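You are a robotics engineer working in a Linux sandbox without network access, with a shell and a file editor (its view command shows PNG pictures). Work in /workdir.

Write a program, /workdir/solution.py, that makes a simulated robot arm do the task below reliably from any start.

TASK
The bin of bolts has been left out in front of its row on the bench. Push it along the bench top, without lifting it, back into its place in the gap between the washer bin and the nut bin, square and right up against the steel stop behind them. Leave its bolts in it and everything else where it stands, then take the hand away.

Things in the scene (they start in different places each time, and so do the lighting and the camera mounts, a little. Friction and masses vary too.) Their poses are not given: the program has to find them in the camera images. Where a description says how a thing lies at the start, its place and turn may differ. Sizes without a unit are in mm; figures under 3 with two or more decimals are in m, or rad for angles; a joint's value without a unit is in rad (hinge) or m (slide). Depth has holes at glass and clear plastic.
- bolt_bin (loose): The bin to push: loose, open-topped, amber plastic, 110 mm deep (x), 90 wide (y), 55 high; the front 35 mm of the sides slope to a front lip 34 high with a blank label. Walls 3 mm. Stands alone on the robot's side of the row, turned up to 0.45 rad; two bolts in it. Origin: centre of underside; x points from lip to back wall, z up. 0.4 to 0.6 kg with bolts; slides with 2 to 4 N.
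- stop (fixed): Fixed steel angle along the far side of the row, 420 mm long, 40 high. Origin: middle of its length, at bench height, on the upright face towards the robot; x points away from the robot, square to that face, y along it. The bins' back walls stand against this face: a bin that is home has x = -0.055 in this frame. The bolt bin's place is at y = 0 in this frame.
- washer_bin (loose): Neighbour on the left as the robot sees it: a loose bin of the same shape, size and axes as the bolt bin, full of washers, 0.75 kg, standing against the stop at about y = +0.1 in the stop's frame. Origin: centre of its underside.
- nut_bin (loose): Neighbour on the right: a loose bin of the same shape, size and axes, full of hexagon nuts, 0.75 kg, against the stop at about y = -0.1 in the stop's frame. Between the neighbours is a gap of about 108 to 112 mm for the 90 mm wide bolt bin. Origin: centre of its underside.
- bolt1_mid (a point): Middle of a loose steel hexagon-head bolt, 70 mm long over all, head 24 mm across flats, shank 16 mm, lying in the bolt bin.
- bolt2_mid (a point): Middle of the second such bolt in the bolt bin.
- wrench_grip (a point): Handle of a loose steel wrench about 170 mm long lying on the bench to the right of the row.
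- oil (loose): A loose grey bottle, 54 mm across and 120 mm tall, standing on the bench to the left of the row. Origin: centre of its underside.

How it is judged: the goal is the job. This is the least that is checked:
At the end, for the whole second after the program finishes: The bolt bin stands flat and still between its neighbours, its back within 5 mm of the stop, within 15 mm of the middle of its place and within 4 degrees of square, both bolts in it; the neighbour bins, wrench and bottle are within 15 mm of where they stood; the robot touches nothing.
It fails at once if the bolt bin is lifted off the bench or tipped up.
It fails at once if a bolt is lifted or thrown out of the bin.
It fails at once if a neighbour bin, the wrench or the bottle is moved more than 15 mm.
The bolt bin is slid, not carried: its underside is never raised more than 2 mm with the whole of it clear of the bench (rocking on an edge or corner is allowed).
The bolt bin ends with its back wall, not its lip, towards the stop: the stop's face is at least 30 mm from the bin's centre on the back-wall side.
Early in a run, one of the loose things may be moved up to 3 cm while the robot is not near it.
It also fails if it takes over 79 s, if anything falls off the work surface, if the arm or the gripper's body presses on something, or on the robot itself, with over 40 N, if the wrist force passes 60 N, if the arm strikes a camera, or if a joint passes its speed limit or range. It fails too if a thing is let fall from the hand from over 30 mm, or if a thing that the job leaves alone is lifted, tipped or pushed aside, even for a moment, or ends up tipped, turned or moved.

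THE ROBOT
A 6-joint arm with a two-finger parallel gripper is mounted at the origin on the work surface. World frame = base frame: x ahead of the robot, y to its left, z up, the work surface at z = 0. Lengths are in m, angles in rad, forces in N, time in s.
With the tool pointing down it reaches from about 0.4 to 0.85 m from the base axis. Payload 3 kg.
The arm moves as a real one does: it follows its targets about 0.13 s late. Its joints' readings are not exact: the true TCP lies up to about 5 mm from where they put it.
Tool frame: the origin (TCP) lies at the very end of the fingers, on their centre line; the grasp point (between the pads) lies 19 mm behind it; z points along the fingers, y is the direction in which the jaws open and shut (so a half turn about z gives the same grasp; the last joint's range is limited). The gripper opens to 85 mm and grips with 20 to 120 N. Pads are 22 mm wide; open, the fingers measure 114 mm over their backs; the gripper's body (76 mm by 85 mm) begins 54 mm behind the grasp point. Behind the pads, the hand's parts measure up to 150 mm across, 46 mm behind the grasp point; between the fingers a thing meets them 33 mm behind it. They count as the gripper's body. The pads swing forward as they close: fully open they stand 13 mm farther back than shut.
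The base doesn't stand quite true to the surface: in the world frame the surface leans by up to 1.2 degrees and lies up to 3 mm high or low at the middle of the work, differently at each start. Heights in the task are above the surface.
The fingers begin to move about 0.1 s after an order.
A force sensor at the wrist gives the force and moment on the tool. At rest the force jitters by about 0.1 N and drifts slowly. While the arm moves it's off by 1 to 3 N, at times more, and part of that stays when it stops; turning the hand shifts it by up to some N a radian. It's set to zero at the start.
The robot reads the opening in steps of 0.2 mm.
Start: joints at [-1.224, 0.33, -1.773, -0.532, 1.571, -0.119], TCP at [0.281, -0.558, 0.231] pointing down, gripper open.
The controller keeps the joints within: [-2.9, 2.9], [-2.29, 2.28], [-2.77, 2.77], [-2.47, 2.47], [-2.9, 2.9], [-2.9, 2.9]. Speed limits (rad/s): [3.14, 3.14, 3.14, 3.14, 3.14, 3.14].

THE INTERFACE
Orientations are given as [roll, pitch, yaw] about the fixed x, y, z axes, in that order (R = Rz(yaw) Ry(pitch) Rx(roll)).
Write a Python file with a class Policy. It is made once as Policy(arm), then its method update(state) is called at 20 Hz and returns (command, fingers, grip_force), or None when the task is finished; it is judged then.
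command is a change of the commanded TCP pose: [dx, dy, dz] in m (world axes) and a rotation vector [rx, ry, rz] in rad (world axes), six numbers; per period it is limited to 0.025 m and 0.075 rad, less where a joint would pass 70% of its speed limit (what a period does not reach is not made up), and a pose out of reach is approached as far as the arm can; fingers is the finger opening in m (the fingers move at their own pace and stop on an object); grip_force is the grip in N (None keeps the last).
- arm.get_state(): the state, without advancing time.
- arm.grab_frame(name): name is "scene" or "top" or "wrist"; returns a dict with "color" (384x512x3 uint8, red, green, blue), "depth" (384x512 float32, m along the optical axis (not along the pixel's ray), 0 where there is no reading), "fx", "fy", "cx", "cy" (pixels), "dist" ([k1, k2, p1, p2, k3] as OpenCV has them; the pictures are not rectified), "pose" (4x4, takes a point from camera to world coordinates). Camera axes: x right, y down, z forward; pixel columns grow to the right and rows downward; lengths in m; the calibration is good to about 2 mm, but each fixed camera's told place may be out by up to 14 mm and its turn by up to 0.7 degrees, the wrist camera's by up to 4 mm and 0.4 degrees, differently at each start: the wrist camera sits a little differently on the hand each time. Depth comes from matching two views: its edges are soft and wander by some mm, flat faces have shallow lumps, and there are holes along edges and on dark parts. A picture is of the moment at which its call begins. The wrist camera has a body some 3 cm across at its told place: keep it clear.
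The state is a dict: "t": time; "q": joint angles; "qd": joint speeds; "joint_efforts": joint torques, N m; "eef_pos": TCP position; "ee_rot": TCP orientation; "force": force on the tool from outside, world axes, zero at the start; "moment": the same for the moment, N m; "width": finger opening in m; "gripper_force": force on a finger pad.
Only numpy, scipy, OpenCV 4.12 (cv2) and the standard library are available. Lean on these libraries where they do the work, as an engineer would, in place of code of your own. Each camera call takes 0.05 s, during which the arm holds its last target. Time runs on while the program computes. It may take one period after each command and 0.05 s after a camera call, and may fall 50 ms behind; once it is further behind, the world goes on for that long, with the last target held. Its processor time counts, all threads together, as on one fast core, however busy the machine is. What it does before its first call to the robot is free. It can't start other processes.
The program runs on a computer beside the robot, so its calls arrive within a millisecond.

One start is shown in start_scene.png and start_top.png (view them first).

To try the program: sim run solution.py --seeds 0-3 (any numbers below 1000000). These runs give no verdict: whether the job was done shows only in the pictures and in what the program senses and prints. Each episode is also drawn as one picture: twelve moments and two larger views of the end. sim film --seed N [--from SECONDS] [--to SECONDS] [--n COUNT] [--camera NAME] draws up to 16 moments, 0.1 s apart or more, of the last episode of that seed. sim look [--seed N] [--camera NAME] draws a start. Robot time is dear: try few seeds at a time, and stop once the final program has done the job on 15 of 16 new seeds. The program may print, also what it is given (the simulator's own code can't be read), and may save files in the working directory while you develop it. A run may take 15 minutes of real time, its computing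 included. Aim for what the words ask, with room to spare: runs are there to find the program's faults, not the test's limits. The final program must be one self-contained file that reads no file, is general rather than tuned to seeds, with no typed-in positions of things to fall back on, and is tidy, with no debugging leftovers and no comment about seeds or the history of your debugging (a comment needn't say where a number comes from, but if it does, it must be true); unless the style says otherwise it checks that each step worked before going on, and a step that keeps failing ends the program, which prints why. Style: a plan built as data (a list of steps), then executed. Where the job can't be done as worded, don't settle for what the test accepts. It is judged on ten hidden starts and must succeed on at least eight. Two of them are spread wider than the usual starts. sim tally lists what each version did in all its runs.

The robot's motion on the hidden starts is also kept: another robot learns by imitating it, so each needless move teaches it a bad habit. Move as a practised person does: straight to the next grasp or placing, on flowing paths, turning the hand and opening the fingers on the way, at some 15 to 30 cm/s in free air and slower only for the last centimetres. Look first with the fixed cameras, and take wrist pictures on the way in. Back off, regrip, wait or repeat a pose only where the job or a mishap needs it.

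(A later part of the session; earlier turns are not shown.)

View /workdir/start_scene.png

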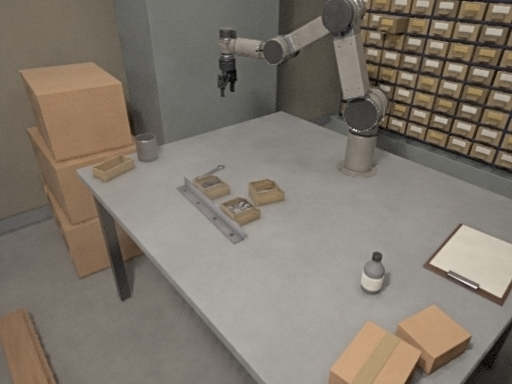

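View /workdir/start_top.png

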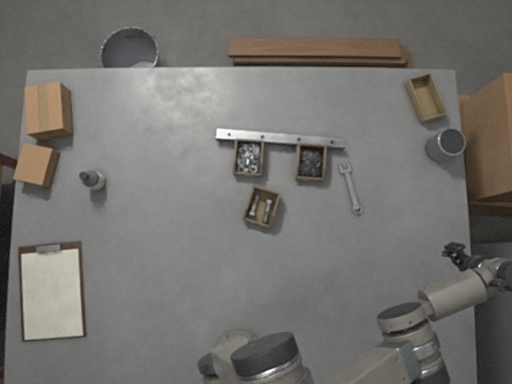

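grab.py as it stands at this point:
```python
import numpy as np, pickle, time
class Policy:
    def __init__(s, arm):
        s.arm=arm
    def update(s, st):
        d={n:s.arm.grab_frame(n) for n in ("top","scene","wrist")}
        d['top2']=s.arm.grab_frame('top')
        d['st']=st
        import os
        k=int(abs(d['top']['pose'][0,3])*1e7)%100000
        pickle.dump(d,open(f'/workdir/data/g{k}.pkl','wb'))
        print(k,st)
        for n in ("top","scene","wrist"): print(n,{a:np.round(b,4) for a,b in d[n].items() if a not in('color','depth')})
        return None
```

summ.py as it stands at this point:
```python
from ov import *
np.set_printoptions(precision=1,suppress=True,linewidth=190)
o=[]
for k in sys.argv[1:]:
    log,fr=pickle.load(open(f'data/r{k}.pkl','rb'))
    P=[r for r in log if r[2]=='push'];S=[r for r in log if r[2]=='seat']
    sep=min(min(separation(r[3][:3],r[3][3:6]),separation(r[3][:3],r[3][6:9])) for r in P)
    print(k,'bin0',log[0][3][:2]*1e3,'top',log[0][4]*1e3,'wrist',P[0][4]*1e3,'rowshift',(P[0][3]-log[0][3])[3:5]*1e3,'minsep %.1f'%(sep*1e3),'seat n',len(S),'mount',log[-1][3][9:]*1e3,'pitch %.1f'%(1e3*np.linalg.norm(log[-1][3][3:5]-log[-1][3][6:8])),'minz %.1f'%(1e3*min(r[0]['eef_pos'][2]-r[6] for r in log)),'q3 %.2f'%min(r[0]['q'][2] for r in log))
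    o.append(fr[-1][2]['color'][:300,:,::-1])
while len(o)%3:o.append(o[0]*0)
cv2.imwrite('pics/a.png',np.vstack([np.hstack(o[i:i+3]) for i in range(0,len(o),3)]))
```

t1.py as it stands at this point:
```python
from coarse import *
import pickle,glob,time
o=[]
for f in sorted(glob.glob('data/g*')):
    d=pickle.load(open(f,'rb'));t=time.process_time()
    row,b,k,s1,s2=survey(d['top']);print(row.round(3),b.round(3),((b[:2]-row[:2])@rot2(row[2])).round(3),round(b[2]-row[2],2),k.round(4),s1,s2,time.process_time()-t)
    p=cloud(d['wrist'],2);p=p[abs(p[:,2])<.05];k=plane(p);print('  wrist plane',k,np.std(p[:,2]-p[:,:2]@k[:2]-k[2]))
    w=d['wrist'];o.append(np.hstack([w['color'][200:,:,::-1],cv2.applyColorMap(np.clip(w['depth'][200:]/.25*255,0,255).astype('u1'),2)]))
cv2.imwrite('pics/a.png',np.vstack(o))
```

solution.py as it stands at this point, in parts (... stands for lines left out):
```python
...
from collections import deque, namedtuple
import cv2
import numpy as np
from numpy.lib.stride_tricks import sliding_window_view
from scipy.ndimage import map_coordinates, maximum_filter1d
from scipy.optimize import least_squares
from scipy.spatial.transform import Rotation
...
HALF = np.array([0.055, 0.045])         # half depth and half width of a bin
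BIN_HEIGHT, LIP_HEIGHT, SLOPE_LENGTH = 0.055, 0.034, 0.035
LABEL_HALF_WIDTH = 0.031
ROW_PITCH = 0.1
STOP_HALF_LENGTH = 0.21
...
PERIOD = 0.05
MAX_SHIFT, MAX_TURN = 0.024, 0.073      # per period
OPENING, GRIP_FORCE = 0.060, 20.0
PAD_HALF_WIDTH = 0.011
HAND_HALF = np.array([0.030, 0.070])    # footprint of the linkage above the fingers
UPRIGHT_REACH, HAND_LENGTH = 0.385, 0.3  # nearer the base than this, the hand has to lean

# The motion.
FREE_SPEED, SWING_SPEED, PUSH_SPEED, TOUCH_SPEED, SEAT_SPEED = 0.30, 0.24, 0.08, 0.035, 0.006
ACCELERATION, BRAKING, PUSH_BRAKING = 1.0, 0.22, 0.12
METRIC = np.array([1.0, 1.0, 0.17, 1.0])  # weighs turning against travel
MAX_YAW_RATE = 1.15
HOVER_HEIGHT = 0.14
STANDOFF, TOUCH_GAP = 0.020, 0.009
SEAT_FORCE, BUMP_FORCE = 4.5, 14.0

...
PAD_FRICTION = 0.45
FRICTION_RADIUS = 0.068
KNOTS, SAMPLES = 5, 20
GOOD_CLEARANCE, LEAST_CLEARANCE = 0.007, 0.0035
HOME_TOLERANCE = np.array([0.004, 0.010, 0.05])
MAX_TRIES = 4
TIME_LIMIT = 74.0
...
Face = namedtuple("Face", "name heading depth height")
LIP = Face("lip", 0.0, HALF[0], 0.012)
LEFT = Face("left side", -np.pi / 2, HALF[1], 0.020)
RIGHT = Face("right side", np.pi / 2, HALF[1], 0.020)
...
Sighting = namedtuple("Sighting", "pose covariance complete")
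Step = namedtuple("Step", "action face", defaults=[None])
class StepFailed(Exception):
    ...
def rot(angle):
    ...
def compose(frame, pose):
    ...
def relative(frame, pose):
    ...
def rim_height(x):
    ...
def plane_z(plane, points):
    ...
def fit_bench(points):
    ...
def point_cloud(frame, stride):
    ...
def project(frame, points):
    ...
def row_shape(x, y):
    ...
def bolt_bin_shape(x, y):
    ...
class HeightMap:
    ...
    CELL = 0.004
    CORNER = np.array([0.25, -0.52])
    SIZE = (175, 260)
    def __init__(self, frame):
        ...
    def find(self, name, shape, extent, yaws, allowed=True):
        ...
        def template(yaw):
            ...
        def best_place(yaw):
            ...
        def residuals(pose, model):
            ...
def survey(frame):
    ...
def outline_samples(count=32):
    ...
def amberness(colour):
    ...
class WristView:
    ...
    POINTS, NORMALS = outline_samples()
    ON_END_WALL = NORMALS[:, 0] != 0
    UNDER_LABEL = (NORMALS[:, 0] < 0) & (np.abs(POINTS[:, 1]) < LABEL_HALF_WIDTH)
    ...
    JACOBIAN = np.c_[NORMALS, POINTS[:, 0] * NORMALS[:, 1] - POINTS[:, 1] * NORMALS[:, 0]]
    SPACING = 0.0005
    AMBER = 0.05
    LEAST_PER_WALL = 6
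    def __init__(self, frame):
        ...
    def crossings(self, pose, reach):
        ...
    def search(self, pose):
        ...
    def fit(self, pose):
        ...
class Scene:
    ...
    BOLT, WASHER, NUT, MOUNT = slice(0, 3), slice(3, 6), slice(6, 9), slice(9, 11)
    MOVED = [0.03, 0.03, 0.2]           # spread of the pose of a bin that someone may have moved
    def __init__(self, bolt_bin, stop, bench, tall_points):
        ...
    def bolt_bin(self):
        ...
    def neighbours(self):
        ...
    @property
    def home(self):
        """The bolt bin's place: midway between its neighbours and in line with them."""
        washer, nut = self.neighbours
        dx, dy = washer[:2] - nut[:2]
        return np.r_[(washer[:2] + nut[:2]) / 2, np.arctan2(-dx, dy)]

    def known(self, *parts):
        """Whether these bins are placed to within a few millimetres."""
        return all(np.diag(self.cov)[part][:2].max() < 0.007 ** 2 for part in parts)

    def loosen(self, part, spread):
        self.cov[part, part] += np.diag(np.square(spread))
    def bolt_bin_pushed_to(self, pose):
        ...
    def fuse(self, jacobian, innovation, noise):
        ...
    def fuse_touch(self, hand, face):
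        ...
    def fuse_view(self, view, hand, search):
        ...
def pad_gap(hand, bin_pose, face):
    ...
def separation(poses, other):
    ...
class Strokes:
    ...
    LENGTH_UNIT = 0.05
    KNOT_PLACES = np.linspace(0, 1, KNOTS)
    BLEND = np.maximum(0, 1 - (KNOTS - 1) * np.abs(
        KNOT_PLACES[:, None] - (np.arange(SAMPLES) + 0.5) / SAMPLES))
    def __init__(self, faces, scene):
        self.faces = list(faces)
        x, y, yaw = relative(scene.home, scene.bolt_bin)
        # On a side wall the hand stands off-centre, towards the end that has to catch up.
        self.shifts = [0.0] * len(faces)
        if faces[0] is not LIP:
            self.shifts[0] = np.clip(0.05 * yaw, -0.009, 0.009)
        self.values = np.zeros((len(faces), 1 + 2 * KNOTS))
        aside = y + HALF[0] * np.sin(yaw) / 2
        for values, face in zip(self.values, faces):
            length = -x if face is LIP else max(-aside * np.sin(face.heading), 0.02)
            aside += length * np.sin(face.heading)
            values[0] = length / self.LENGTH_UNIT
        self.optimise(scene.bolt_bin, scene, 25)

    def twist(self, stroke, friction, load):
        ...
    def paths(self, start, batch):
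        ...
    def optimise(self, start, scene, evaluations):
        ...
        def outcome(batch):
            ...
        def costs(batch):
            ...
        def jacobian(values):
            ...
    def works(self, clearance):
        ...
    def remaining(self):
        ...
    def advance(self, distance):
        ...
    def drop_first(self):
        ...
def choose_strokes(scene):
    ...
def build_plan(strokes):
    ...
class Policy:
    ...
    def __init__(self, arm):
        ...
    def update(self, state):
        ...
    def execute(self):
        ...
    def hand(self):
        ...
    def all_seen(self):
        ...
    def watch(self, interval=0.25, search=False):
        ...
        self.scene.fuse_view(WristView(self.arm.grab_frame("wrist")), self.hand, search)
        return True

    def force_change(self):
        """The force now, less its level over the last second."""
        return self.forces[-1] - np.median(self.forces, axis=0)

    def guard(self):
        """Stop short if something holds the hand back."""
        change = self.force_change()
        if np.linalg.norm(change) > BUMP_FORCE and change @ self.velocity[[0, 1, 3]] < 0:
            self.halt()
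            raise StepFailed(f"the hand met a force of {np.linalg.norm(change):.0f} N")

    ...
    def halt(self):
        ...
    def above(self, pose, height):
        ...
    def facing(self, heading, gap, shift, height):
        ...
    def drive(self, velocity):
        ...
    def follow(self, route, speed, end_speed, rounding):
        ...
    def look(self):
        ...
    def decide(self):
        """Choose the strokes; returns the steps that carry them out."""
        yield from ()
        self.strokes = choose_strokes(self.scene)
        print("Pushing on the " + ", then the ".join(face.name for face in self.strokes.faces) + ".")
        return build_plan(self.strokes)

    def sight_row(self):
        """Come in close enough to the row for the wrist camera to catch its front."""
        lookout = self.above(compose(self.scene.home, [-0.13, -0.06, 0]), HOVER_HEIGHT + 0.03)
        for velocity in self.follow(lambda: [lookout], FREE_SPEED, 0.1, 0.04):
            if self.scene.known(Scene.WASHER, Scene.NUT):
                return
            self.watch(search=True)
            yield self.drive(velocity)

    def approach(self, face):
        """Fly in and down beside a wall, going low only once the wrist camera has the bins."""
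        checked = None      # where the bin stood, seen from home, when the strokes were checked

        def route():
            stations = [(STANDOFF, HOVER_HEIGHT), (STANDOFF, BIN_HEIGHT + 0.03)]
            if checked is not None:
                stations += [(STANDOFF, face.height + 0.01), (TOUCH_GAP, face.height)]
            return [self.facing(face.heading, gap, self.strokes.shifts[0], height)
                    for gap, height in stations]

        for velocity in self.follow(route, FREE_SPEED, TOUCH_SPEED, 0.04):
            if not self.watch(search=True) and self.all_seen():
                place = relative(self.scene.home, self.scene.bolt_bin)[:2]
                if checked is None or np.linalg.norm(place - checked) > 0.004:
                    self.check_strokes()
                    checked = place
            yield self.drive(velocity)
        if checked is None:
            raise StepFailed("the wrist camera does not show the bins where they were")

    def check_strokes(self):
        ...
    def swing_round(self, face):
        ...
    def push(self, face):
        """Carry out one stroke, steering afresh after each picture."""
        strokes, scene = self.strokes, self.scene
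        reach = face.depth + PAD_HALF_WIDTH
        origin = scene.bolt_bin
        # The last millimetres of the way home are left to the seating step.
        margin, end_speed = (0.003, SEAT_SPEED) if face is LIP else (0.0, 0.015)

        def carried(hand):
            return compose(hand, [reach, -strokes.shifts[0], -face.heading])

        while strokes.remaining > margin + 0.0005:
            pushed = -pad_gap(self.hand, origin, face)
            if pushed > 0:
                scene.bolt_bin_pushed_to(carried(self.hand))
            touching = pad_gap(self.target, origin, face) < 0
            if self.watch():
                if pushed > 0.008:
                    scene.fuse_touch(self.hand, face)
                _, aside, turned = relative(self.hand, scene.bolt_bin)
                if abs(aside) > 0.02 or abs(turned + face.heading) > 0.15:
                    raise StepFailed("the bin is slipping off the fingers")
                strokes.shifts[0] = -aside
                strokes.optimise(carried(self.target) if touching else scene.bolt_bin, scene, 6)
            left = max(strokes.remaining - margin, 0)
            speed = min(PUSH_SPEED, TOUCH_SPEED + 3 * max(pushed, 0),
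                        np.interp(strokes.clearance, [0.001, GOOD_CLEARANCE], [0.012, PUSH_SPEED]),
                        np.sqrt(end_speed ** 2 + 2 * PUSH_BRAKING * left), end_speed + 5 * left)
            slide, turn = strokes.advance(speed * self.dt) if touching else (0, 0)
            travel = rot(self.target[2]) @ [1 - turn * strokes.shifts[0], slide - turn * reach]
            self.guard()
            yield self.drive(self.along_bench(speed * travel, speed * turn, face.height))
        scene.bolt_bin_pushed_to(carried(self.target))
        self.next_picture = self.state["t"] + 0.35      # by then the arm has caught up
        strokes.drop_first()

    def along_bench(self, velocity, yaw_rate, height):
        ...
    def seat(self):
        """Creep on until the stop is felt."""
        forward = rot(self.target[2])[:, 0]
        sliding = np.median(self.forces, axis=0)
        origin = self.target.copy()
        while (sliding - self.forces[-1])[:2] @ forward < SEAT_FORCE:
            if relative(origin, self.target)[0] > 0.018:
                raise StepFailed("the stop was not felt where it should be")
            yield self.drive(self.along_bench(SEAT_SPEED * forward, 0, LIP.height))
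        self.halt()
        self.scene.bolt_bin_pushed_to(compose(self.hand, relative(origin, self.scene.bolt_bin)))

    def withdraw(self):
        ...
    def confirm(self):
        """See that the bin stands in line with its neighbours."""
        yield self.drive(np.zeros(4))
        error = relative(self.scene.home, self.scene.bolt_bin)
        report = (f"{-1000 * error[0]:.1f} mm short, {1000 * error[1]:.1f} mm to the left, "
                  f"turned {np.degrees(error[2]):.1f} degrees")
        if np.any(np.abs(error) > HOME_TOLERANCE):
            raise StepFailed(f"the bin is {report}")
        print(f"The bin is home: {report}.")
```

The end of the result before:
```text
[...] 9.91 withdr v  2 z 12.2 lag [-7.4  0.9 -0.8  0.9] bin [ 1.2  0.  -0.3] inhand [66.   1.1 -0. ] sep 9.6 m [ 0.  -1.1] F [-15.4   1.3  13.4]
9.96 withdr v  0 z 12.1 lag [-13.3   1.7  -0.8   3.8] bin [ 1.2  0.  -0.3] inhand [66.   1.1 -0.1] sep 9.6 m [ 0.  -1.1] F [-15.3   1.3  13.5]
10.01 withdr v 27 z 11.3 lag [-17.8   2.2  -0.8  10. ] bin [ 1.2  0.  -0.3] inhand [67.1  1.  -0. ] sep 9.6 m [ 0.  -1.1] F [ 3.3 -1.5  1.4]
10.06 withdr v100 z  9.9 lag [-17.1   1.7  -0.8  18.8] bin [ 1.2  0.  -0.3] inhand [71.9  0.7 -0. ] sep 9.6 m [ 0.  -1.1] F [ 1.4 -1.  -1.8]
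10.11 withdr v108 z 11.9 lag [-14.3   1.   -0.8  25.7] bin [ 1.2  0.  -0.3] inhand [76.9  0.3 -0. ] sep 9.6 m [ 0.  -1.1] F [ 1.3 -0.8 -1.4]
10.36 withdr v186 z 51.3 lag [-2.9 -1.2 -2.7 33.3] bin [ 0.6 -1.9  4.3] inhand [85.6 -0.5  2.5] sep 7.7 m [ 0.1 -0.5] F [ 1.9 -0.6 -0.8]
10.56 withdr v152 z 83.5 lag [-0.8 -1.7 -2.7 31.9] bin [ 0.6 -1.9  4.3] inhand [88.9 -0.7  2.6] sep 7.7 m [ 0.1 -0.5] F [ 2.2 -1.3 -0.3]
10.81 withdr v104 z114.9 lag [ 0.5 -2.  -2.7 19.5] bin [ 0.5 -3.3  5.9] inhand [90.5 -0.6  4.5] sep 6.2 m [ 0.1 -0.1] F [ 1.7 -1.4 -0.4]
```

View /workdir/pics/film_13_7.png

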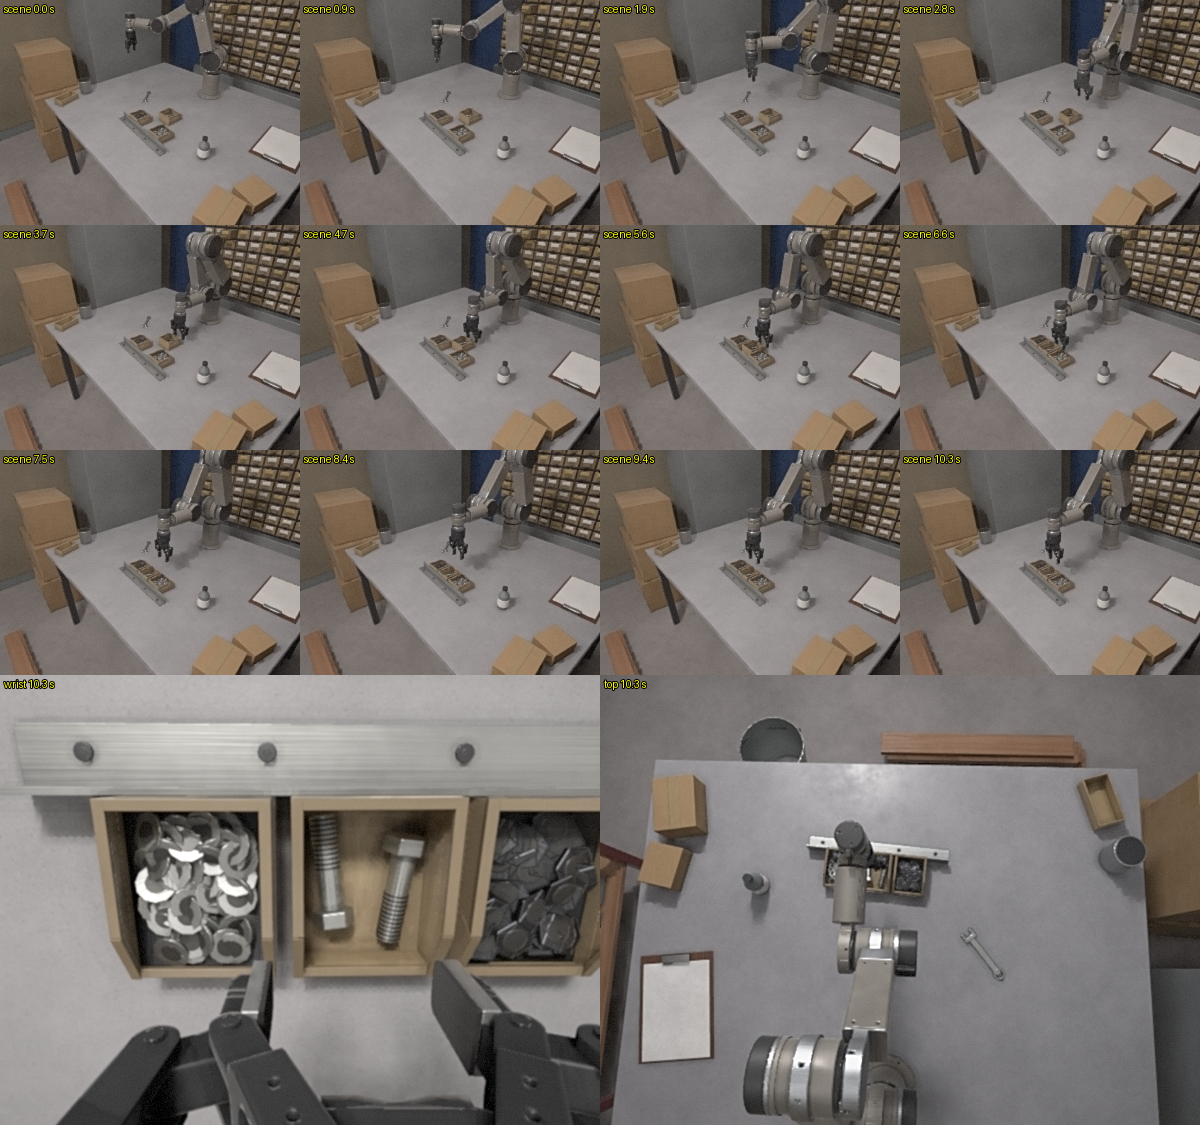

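```bash
cd /workdir; cat > t5.py <<'E'
from solution import *
import pickle,glob
np.set_printoptions(precision=1,suppress=True,linewidth=230)
for k in (67134,13059,82467,88376):
    log,fr=pickle.load(open(f'data/r{k}.pkl','rb'))
    V=[(WristView(f).bench,st['eef_pos']) for n,st,f in fr[1:]]
    print(k,'\n z ',np.array([plane_z(b,p) for b,p in V])*1e3,'\n ax',np.array([b[0] for b,p in V])*1e3,'\n ay',np.array([b[1] for b,p in V])*1e3)
E
python3 t5.py; for s in 0 3 4 5 6 8; do sim film --seed $s --from 0 --to 10 --n 2 --camera top; done | tee f.txt; python3 -c "
import cv2,re,numpy as np
ims=[cv2.imread(p) for p in re.findall(r'/workdir\S+png',open('f.txt').read())];print([i.shape for i in ims])
cv2.imwrite('pics/a.png',np.vstack([np.hstack(ims[i:i+2]) for i in (0,2,4)]))"
```

View /workdir/pics/a.png

```text
67134 
 z  [-2.4 -1.2 -0.3  0.6  1.6  2.4  2.9  3.2  3.4  3.4  3.4  3.4  3.5  3.6  3.7  3.9  4.   4.1  3.9  3.3  5.2] 
 ax [-2.5 -2.5 -2.7 -2.4 -2.2 -2.  -2.3 -2.3 -1.9 -2.5 -1.9 -1.7 -2.5 -1.9 -2.2 -2.4  0.2 -0.6 -1.3 -2.5  5.5] 
 ay [18.1 16.7 15.4 13.8 12.1 11.7 11.7 12.1 11.7 12.3 12.1 12.3 12.3 12.3 12.7 12.2 12.8 11.8 12.7 12.5  9.2]
13059 
 z  [ 1.7  1.2  0.7  0.2 -0.3 -0.5 -0.5 -0.4 -0.2 -0.1 -0.   0.1  0.3  0.6  1.1  1.4  1.5  1.5  1.3  1.2  0.9  0.7  0.4  0.1 -0.1 -0.4 -0.6 -0.5 -0.6 -0.6] 
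 ax [-18.  -18.  -17.9 -17.5 -17.  -16.5 -16.8 -17.  -16.8 -16.9 -17.  -17.2 -17.5 -18.9 -20.4 -21.1 -20.8 -21.2 -21.2 -21.3 -20.7 -20.9 -21.1 -21.  -21.2 -19.9 -21.6 -21.3 -21.6 -15. ] 
 ay [ 1.6  0.6 -0.2 -1.2 -2.1 -2.6 -2.4 -2.3 -1.9 -1.7 -1.7 -2.2 -1.4 -2.2 -2.3 -2.5 -3.4 -3.5 -3.  -3.5 -3.2 -3.1 -3.1 -3.4 -3.5 -3.5 -3.8 -3.5 -3.2 -7.6]
82467 
 z  [-3.  -1.8 -0.5  0.9  2.   2.8  3.   3.   2.9  2.8  2.6  2.4  2.1  1.7  1.7  1.9  1.8  1.4  1.1  1.   1.   0.9  0.9  0.8  0.7  0.7  0.6  0.5  0.4  0.   1.3] 
 ax [-8.8 -8.5 -8.4 -7.8 -7.5 -7.7 -7.4 -7.4 -7.3 -7.4 -7.6 -7.8 -8.7 -8.  -8.3 -7.8 -7.7 -7.3 -7.  -7.1 -6.3 -7.8 -7.1 -6.5 -7.5 -6.4 -5.5 -6.4 -7.  -7.1  1.3] 
 ay [16.9 16.1 15.2 14.4 13.7 13.7 13.3 13.7 13.8 13.1 13.8 13.9 13.7 14.7 13.4 13.7 12.7 12.8 12.5 12.4 12.6 12.8 12.6 12.4 12.7 12.8 12.6 12.9 13.2 13.2  9.6]
88376 
 z  [-5.2 -4.5 -3.7 -2.8 -2.  -1.3 -0.9 -0.7 -0.7 -0.6 -0.5 -0.5 -0.6 -1.1 -1.7 -1.9 -1.8 -1.8 -1.6 -1.4 -1.2 -0.8 -0.5 -0.1  0.2  0.6  0.4 -0.1  2.5] 
 ax [14.3 14.  13.9 14.  14.1 14.2 14.2 14.3 13.9 14.  14.2 14.2 14.3 13.1 11.3 10.  10.2 10.  10.4 10.3 10.1 10.6 10.7 11.6 11.3 13.6 12.2 10.8 18.7] 
 ay [11.4 10.6  9.3  8.2  7.1  6.9  6.9  7.2  7.4  7.9  7.3  7.3  7.4  7.1  7.3  6.9  6.3  6.3  6.   6.2  6.   6.1  6.1  6.3  6.4  6.2  6.4  6.4  3.7]
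picture: /workdir/pics/part_0_0.png
picture: /workdir/pics/part_1_3.png
picture: /workdir/pics/part_2_4.png
picture: /workdir/pics/part_3_5.png
picture: /workdir/pics/part_4_6.png
picture: /workdir/pics/part_5_8.png
[(450, 1200, 3), (450, 1200, 3), (450, 1200, 3), (450, 1200, 3), (450, 1200, 3), (450, 1200, 3)]
```

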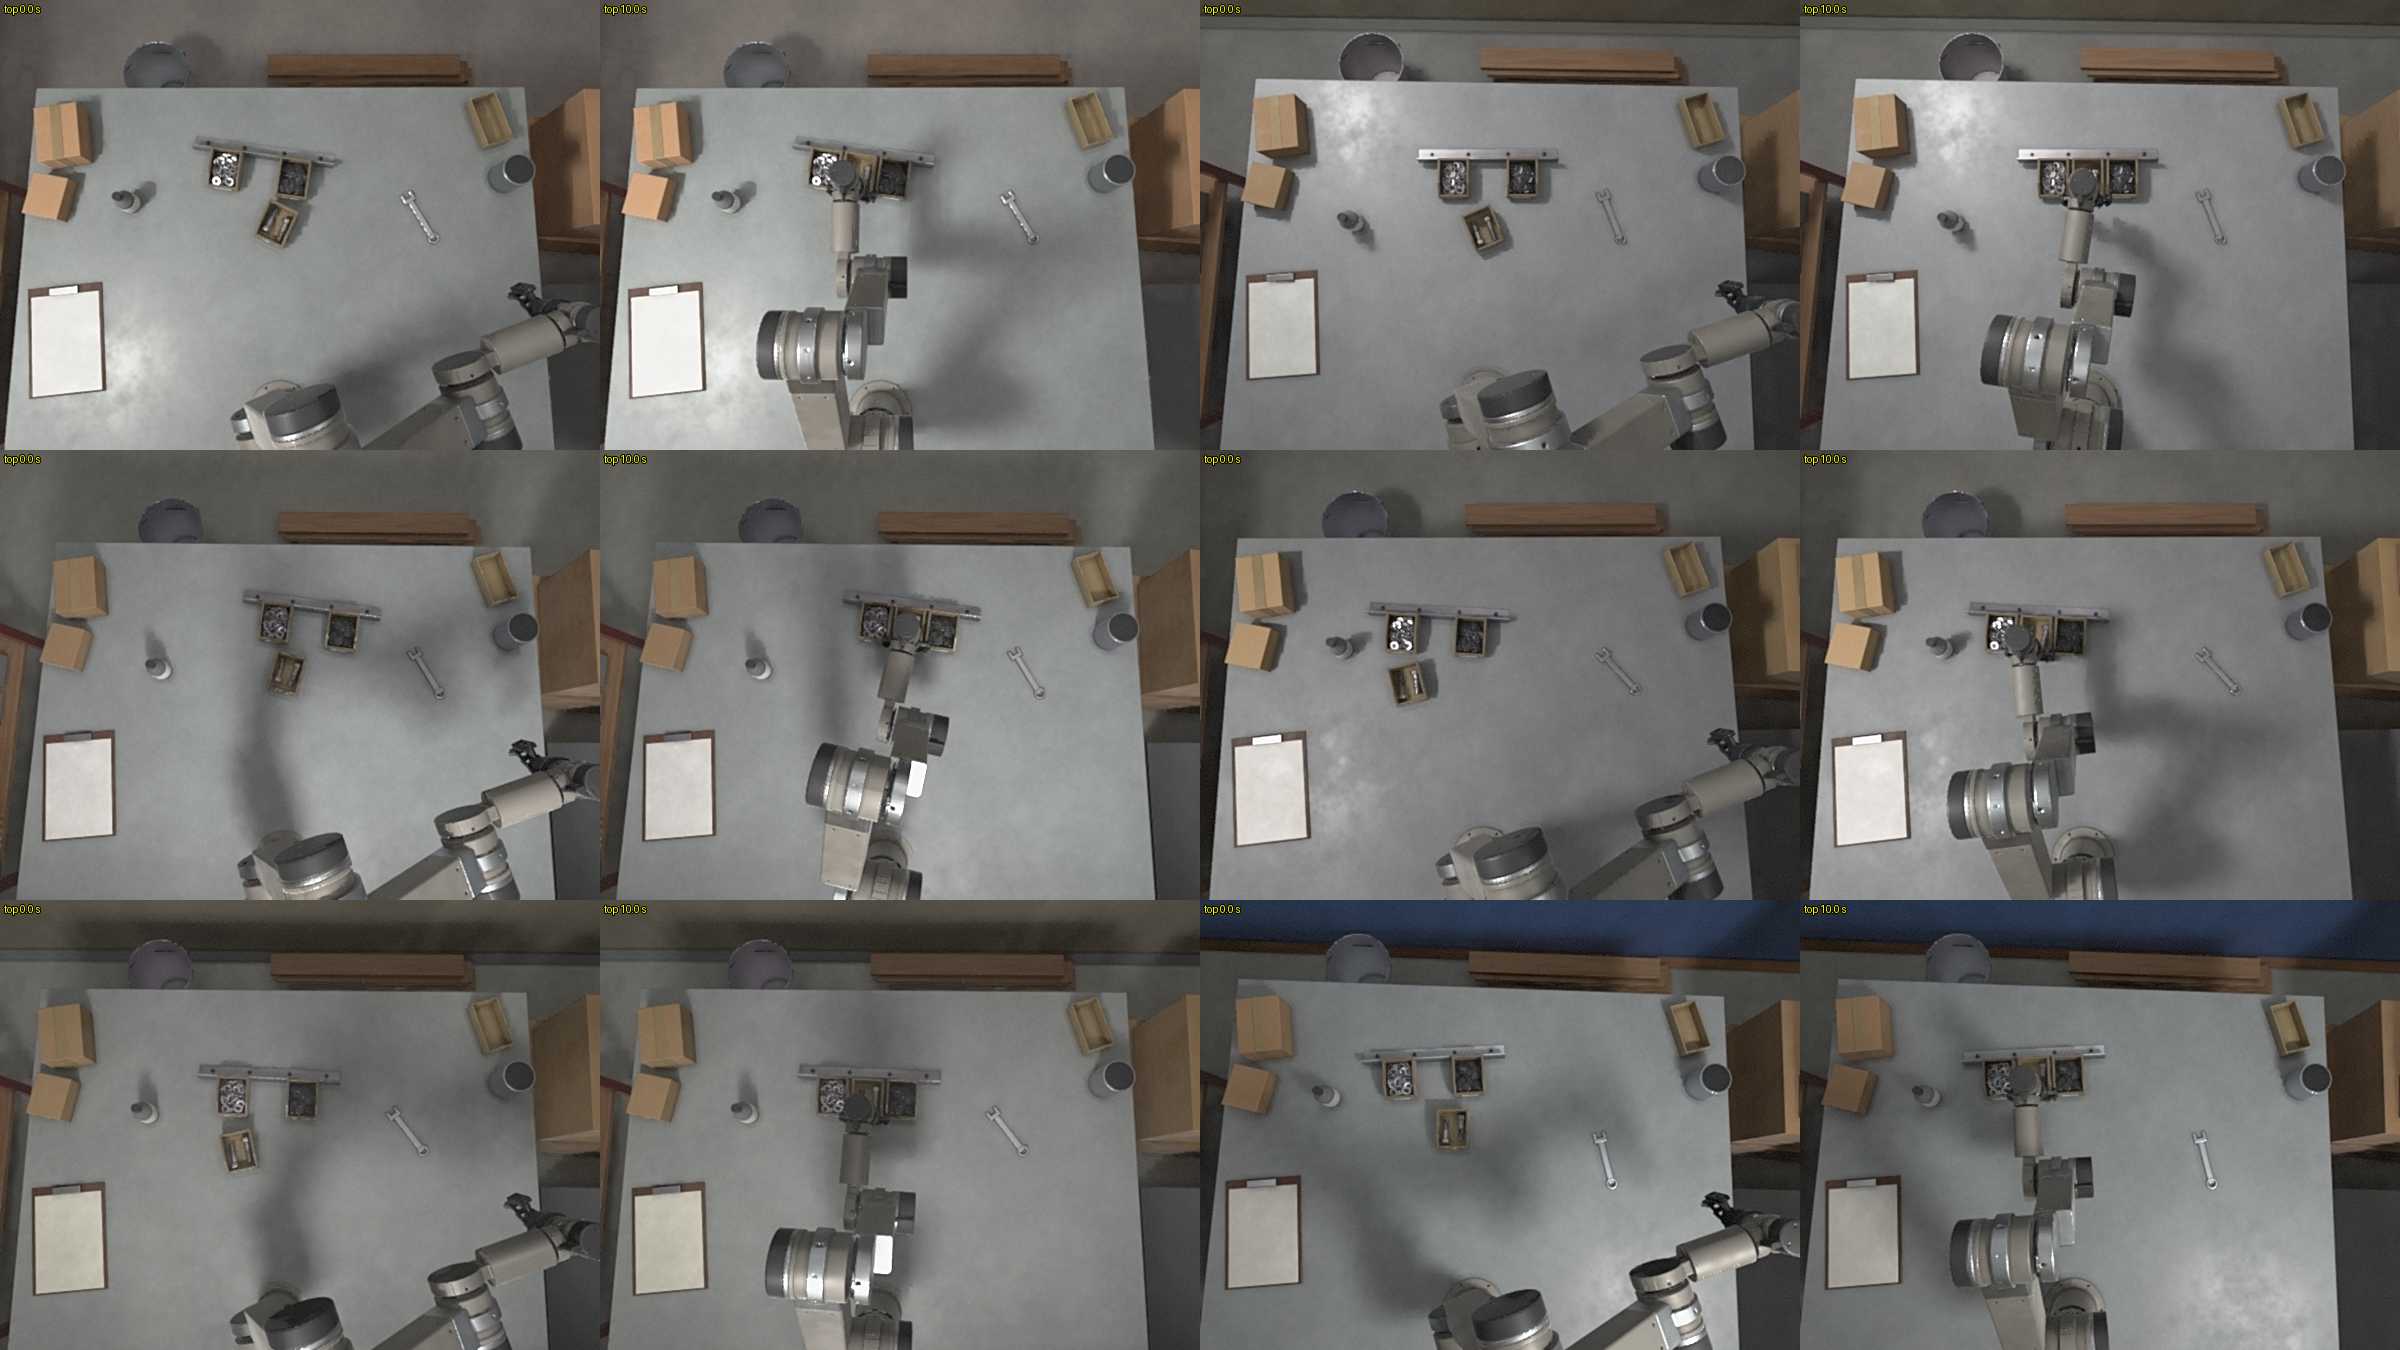

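```bash
cd /workdir; cat > ed.py <<'E'
s=open('solution.py').read()
def R(a,b):
    global s
    assert s.count(a)==1,(s.count(a),a); s=s.replace(a,b)
R("= 1.0, 0.22, 0.12","= 1.5, 0.22, 0.12")
R("self.follow(route, FREE_SPEED, TOUCH_SPEED, 0.04)","self.follow(route, FREE_SPEED, TOUCH_SPEED, 0.05)")
R("[-0.13, -0.06, 0]","[-0.155, -0.04, 0]")
R('''    def guard(self):''','''    def feels_stop(self):
        return -self.force_change()[:2] @ rot(self.target[2])[:, 0] > SEAT_FORCE

    def guard(self):''')
R('''        sliding = np.median(self.forces, axis=0)
''','')
R("while (sliding - self.forces[-1])[:2] @ forward < SEAT_FORCE:","while not self.feels_stop():")
R('''            pushed = -pad_gap(self.hand, origin, face)
''','''            pushed = -pad_gap(self.hand, origin, face)
            if face is LIP and strokes.remaining < 0.008 and self.feels_stop():
                break
''')
R('''        yield from ()
''','''        yield from ()
        if np.all(np.abs(self.scene.offset) < HOME_TOLERANCE / 2):
            return [Step("confirm")]
''')
R('''    def known(self''','''    @property
    def offset(self):
        """The bolt bin's pose as seen from its place."""
        return relative(self.home, self.bolt_bin)

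    def known(self''')
s=s.replace("relative(self.scene.home, self.scene.bolt_bin)","self.scene.offset").replace("relative(scene.home, scene.bolt_bin)","scene.offset")
R('''        print("Pushing on the " + ", then the ".join(face.name for face in self.strokes.faces) + ".")
''','''        walls = ", then the ".join(face.name for face in self.strokes.faces)
        print(f"Pushing on the {walls}.")
''')
open('solution.py','w').write(s)
E
python3 ed.py
for s in $(seq 10 57); do echo $s $(sim look --seed $s --camera top); done > looks.txt
python3 -c "
import cv2,numpy as np
o=[]
for l in open('looks.txt'):
    w=l.split();im=cv2.imread(w[-1])[95:275,80:380].copy();cv2.putText(im,w[0],(3,170),0,.6,(0,255,255),2);o.append(im)
cv2.imwrite('pics/a.png',np.vstack([np.hstack(o[i:i+6]) for i in range(0,48,6)]))"
```

View /workdir/pics/a.png

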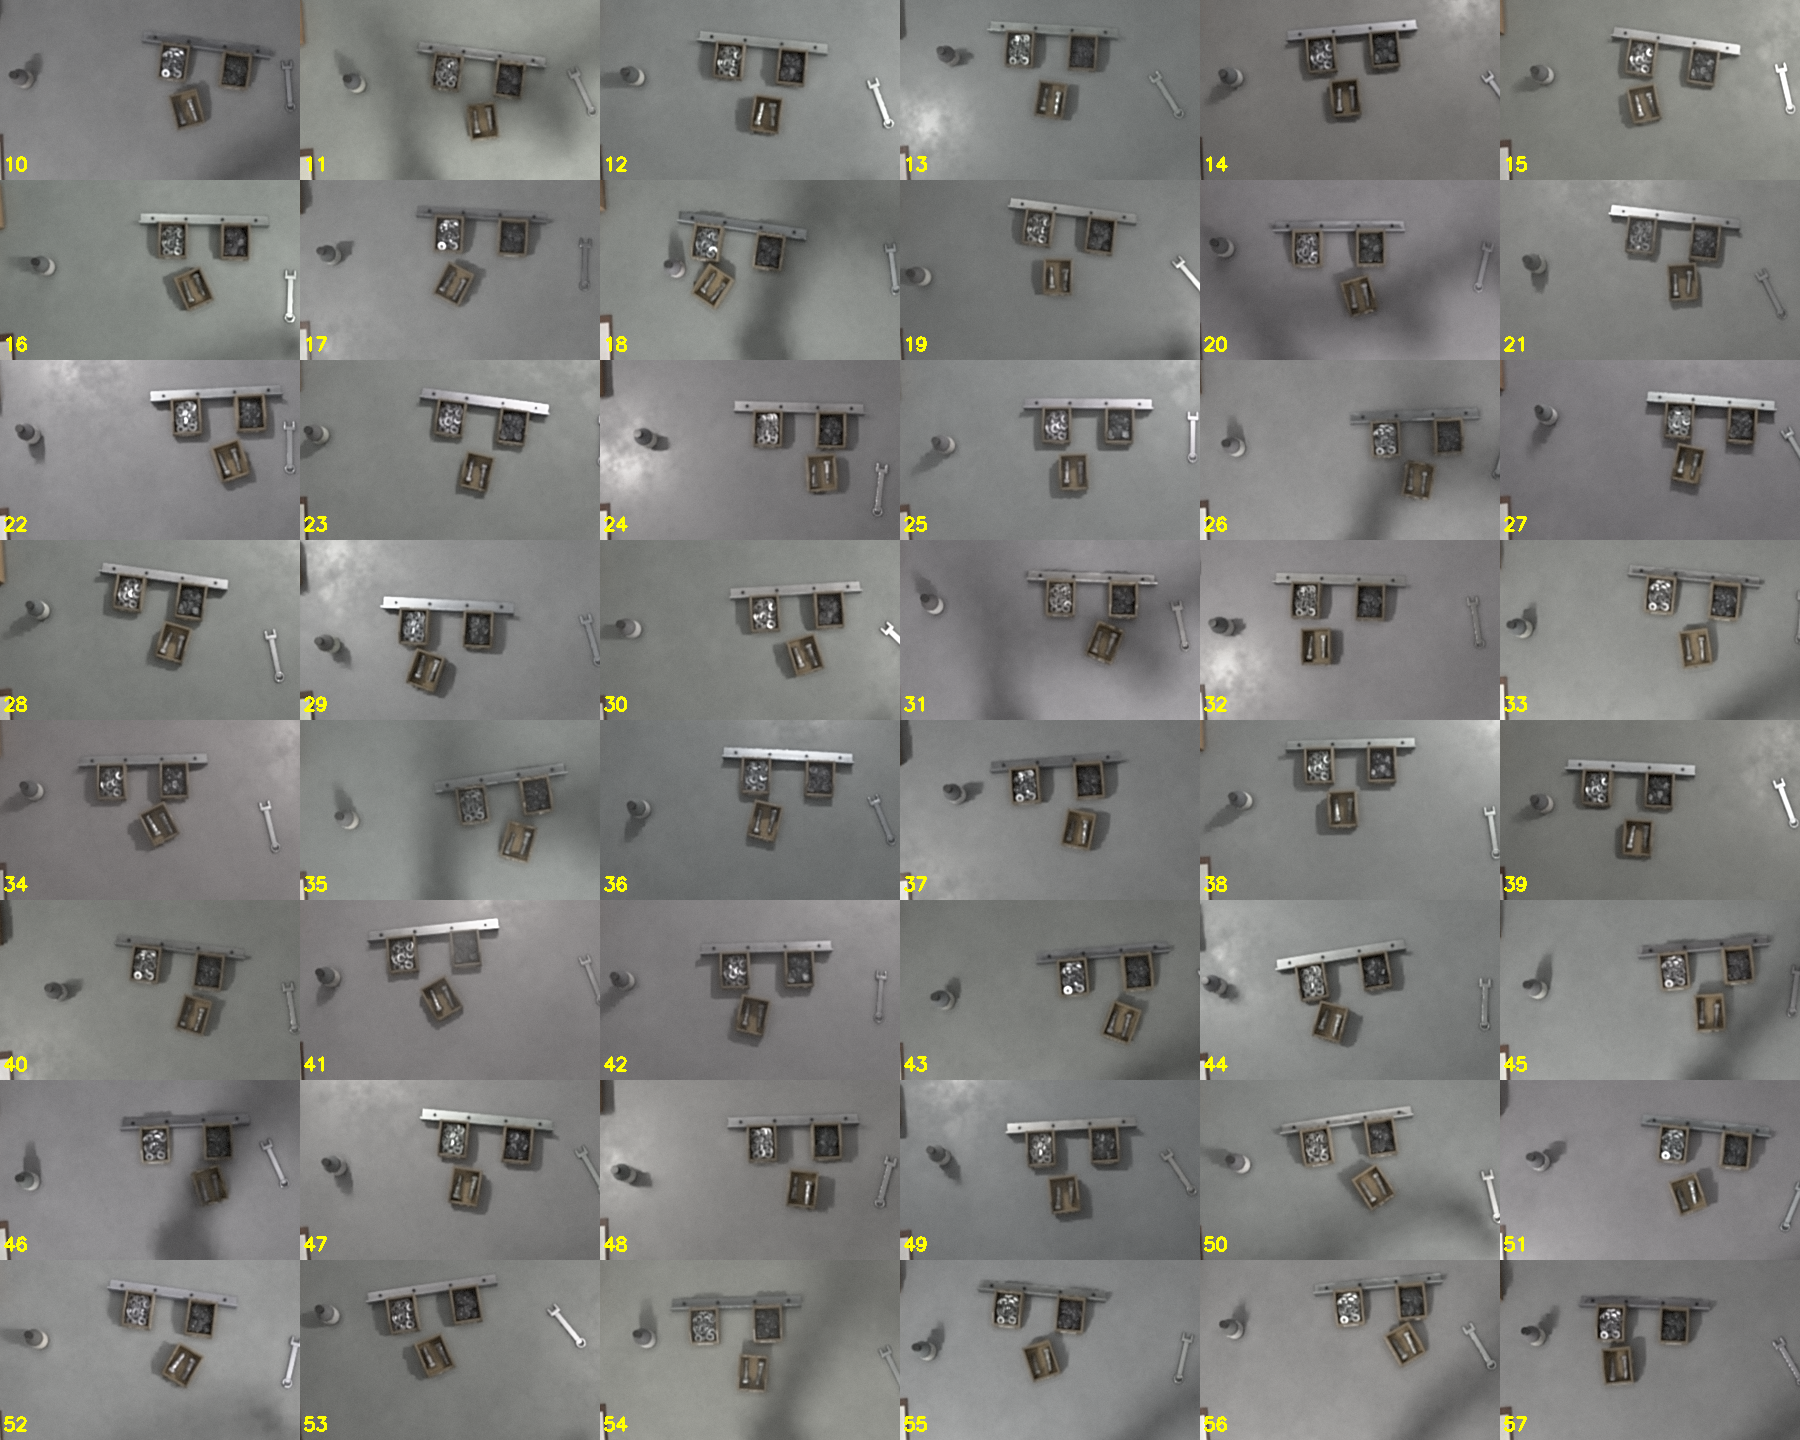

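```bash
cd /workdir; cat solution.py wrap.txt > dev.py; for s in 35 41 44 46; do sim run dev.py --seeds $s; done | tee out.txt; python3 summ.py $(awk '/^ *log /{print $2}' out.txt); k=$(sim run grab.py --seeds 18 | awk '/printed/{getline;print $1}'); echo $k; python3 -c "
from solution import *
import pickle
d=pickle.load(open('data/g$k.pkl','rb'));sc=survey(d['top']);print(sc.bolt_bin,sc.offset)
p=point_cloud(d['top'],1)[0];h=p[:,2]-plane_z(sc.bench,p);q=(p[:,:2]-sc.bolt_bin[:2])@rot(sc.bolt_bin[2])
for a in np.arange(.06,.13,.01):
    m=(h>a)&(h<a+.01)&(np.linalg.norm(q,axis=1)<.2)&(q[:,1]>.06)
    if m.any():print(round(a,2),m.sum(),q[m].min(0),q[m].max(0))
cv2.imwrite('pics/b.png',np.hstack([cv2.resize(d['top']['color'][110:240,120:300,::-1],None,fx=4,fy=4),cv2.resize(d['scene']['color'][170:300,220:400,::-1],None,fx=4,fy=4)]))"
```

View /workdir/pics/a.png

View /workdir/pics/b.png

```text
seed 35: ran (12.46 s, 0.11 s of it while the program computed)
  peaks (forces smoothed over 0.04 s; joint_speed as a share of its limit): {'wrist_N': 19.68, 'joint_speed': 0.45}
  printed:
    Pushing on the right side, then the lip.
    The bin is home: -0.4 mm short, -2.6 mm to the left, turned 0.6 degrees.
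    done at 10.1083
    log 81905
seed 35 drawn, picture: /workdir/pics/film_14_35.png
1 run
seed 41: ran (12.79 s, 0.09 s of it while the program computed)
  peaks (forces smoothed over 0.04 s; joint_speed as a share of its limit): {'wrist_N': 15.15, 'joint_speed': 0.5}
  printed:
    Pushing on the left side, then the lip.
    The bin is home: -0.5 mm short, -1.4 mm to the left, turned 0.1 degrees.
    done at 10.4417
    log 76650
seed 41 drawn, picture: /workdir/pics/film_15_41.png
1 run
seed 44: ran (13.52 s, 0.07 s of it while the program computed)
  peaks (forces smoothed over 0.04 s; joint_speed as a share of its limit): {'wrist_N': 14.28, 'joint_speed': 0.48}
  printed:
    Pushing on the left side, then the lip.
    The bin is home: 0.5 mm short, -0.9 mm to the left, turned 0.1 degrees.
    done at 11.175
    log 58381
seed 44 drawn, picture: /workdir/pics/film_16_44.png
1 run
seed 46: ran (13.42 s, 0.07 s of it while the program computed)
  peaks (forces smoothed over 0.04 s; joint_speed as a share of its limit): {'wrist_N': 21.24, 'joint_speed': 0.45}
  printed:
    Pushing on the right side, then the lip.
    The bin is home: -0.5 mm short, -2.9 mm to the left, turned 0.4 degrees.
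    done at 11.0667
    log 12808
seed 46 drawn, picture: /workdir/pics/film_17_46.png
1 run
81905 bin0 [ 442.  -161.8] top [-137.4  -24.5 -395. ] wrist [-134.5  -21.4 -418.4] rowshift [-4.   3.5] minsep 8.4 seat n 17 mount [-3.7 -1.1] pitch 201.4 minz 10.2 q3 -2.69
76650 bin0 [488.2  78.3] top [-150.2  -10.7  473.1] wrist [-151.4  -10.9  427.4] rowshift [ 1.7 -9.3] minsep 8.1 seat n 17 mount [ 0.1 -1. ] pitch 199.2 minz 9.8 q3 -2.62
58381 bin0 [460.5 112.2] top [-135.    66.7 -447.3] wrist [-134.5   65.5 -446.1] rowshift [-24.    5.5] minsep 6.2 seat n 15 mount [-2.   1.9] pitch 201.4 minz 10.8 q3 -2.75
12808 bin0 [ 468.  -149.4] top [-141.1  -70.1  274.6] wrist [-138.6  -66.3  240.5] rowshift [-7.1 11.8] minsep 9.1 seat n 15 mount [ 1.1 -0.6] pitch 201.6 minz 11.0 q3 -2.72
96216
[ 0.46547657  0.18511739 -0.51968067] [-0.14268677  0.05659885 -0.36288734]
0.06 34 [-0.03590939  0.10258713] [0.00706869 0.15837163]
0.07 44 [-0.03500648  0.10296199] [0.00604733 0.15310406]
0.08 51 [-0.03170557  0.10549929] [0.00384975 0.14746664]
0.09 34 [-0.02773917  0.11198091] [-0.000896    0.14476855]
0.1 20 [-0.02501274  0.11690231] [-0.00338703  0.13924539]
0.11 25 [-0.02224386  0.11828057] [-0.00585644  0.13598343]
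0.12 3 [-0.0179445  0.1191265] [-0.01390158  0.12522938]
```

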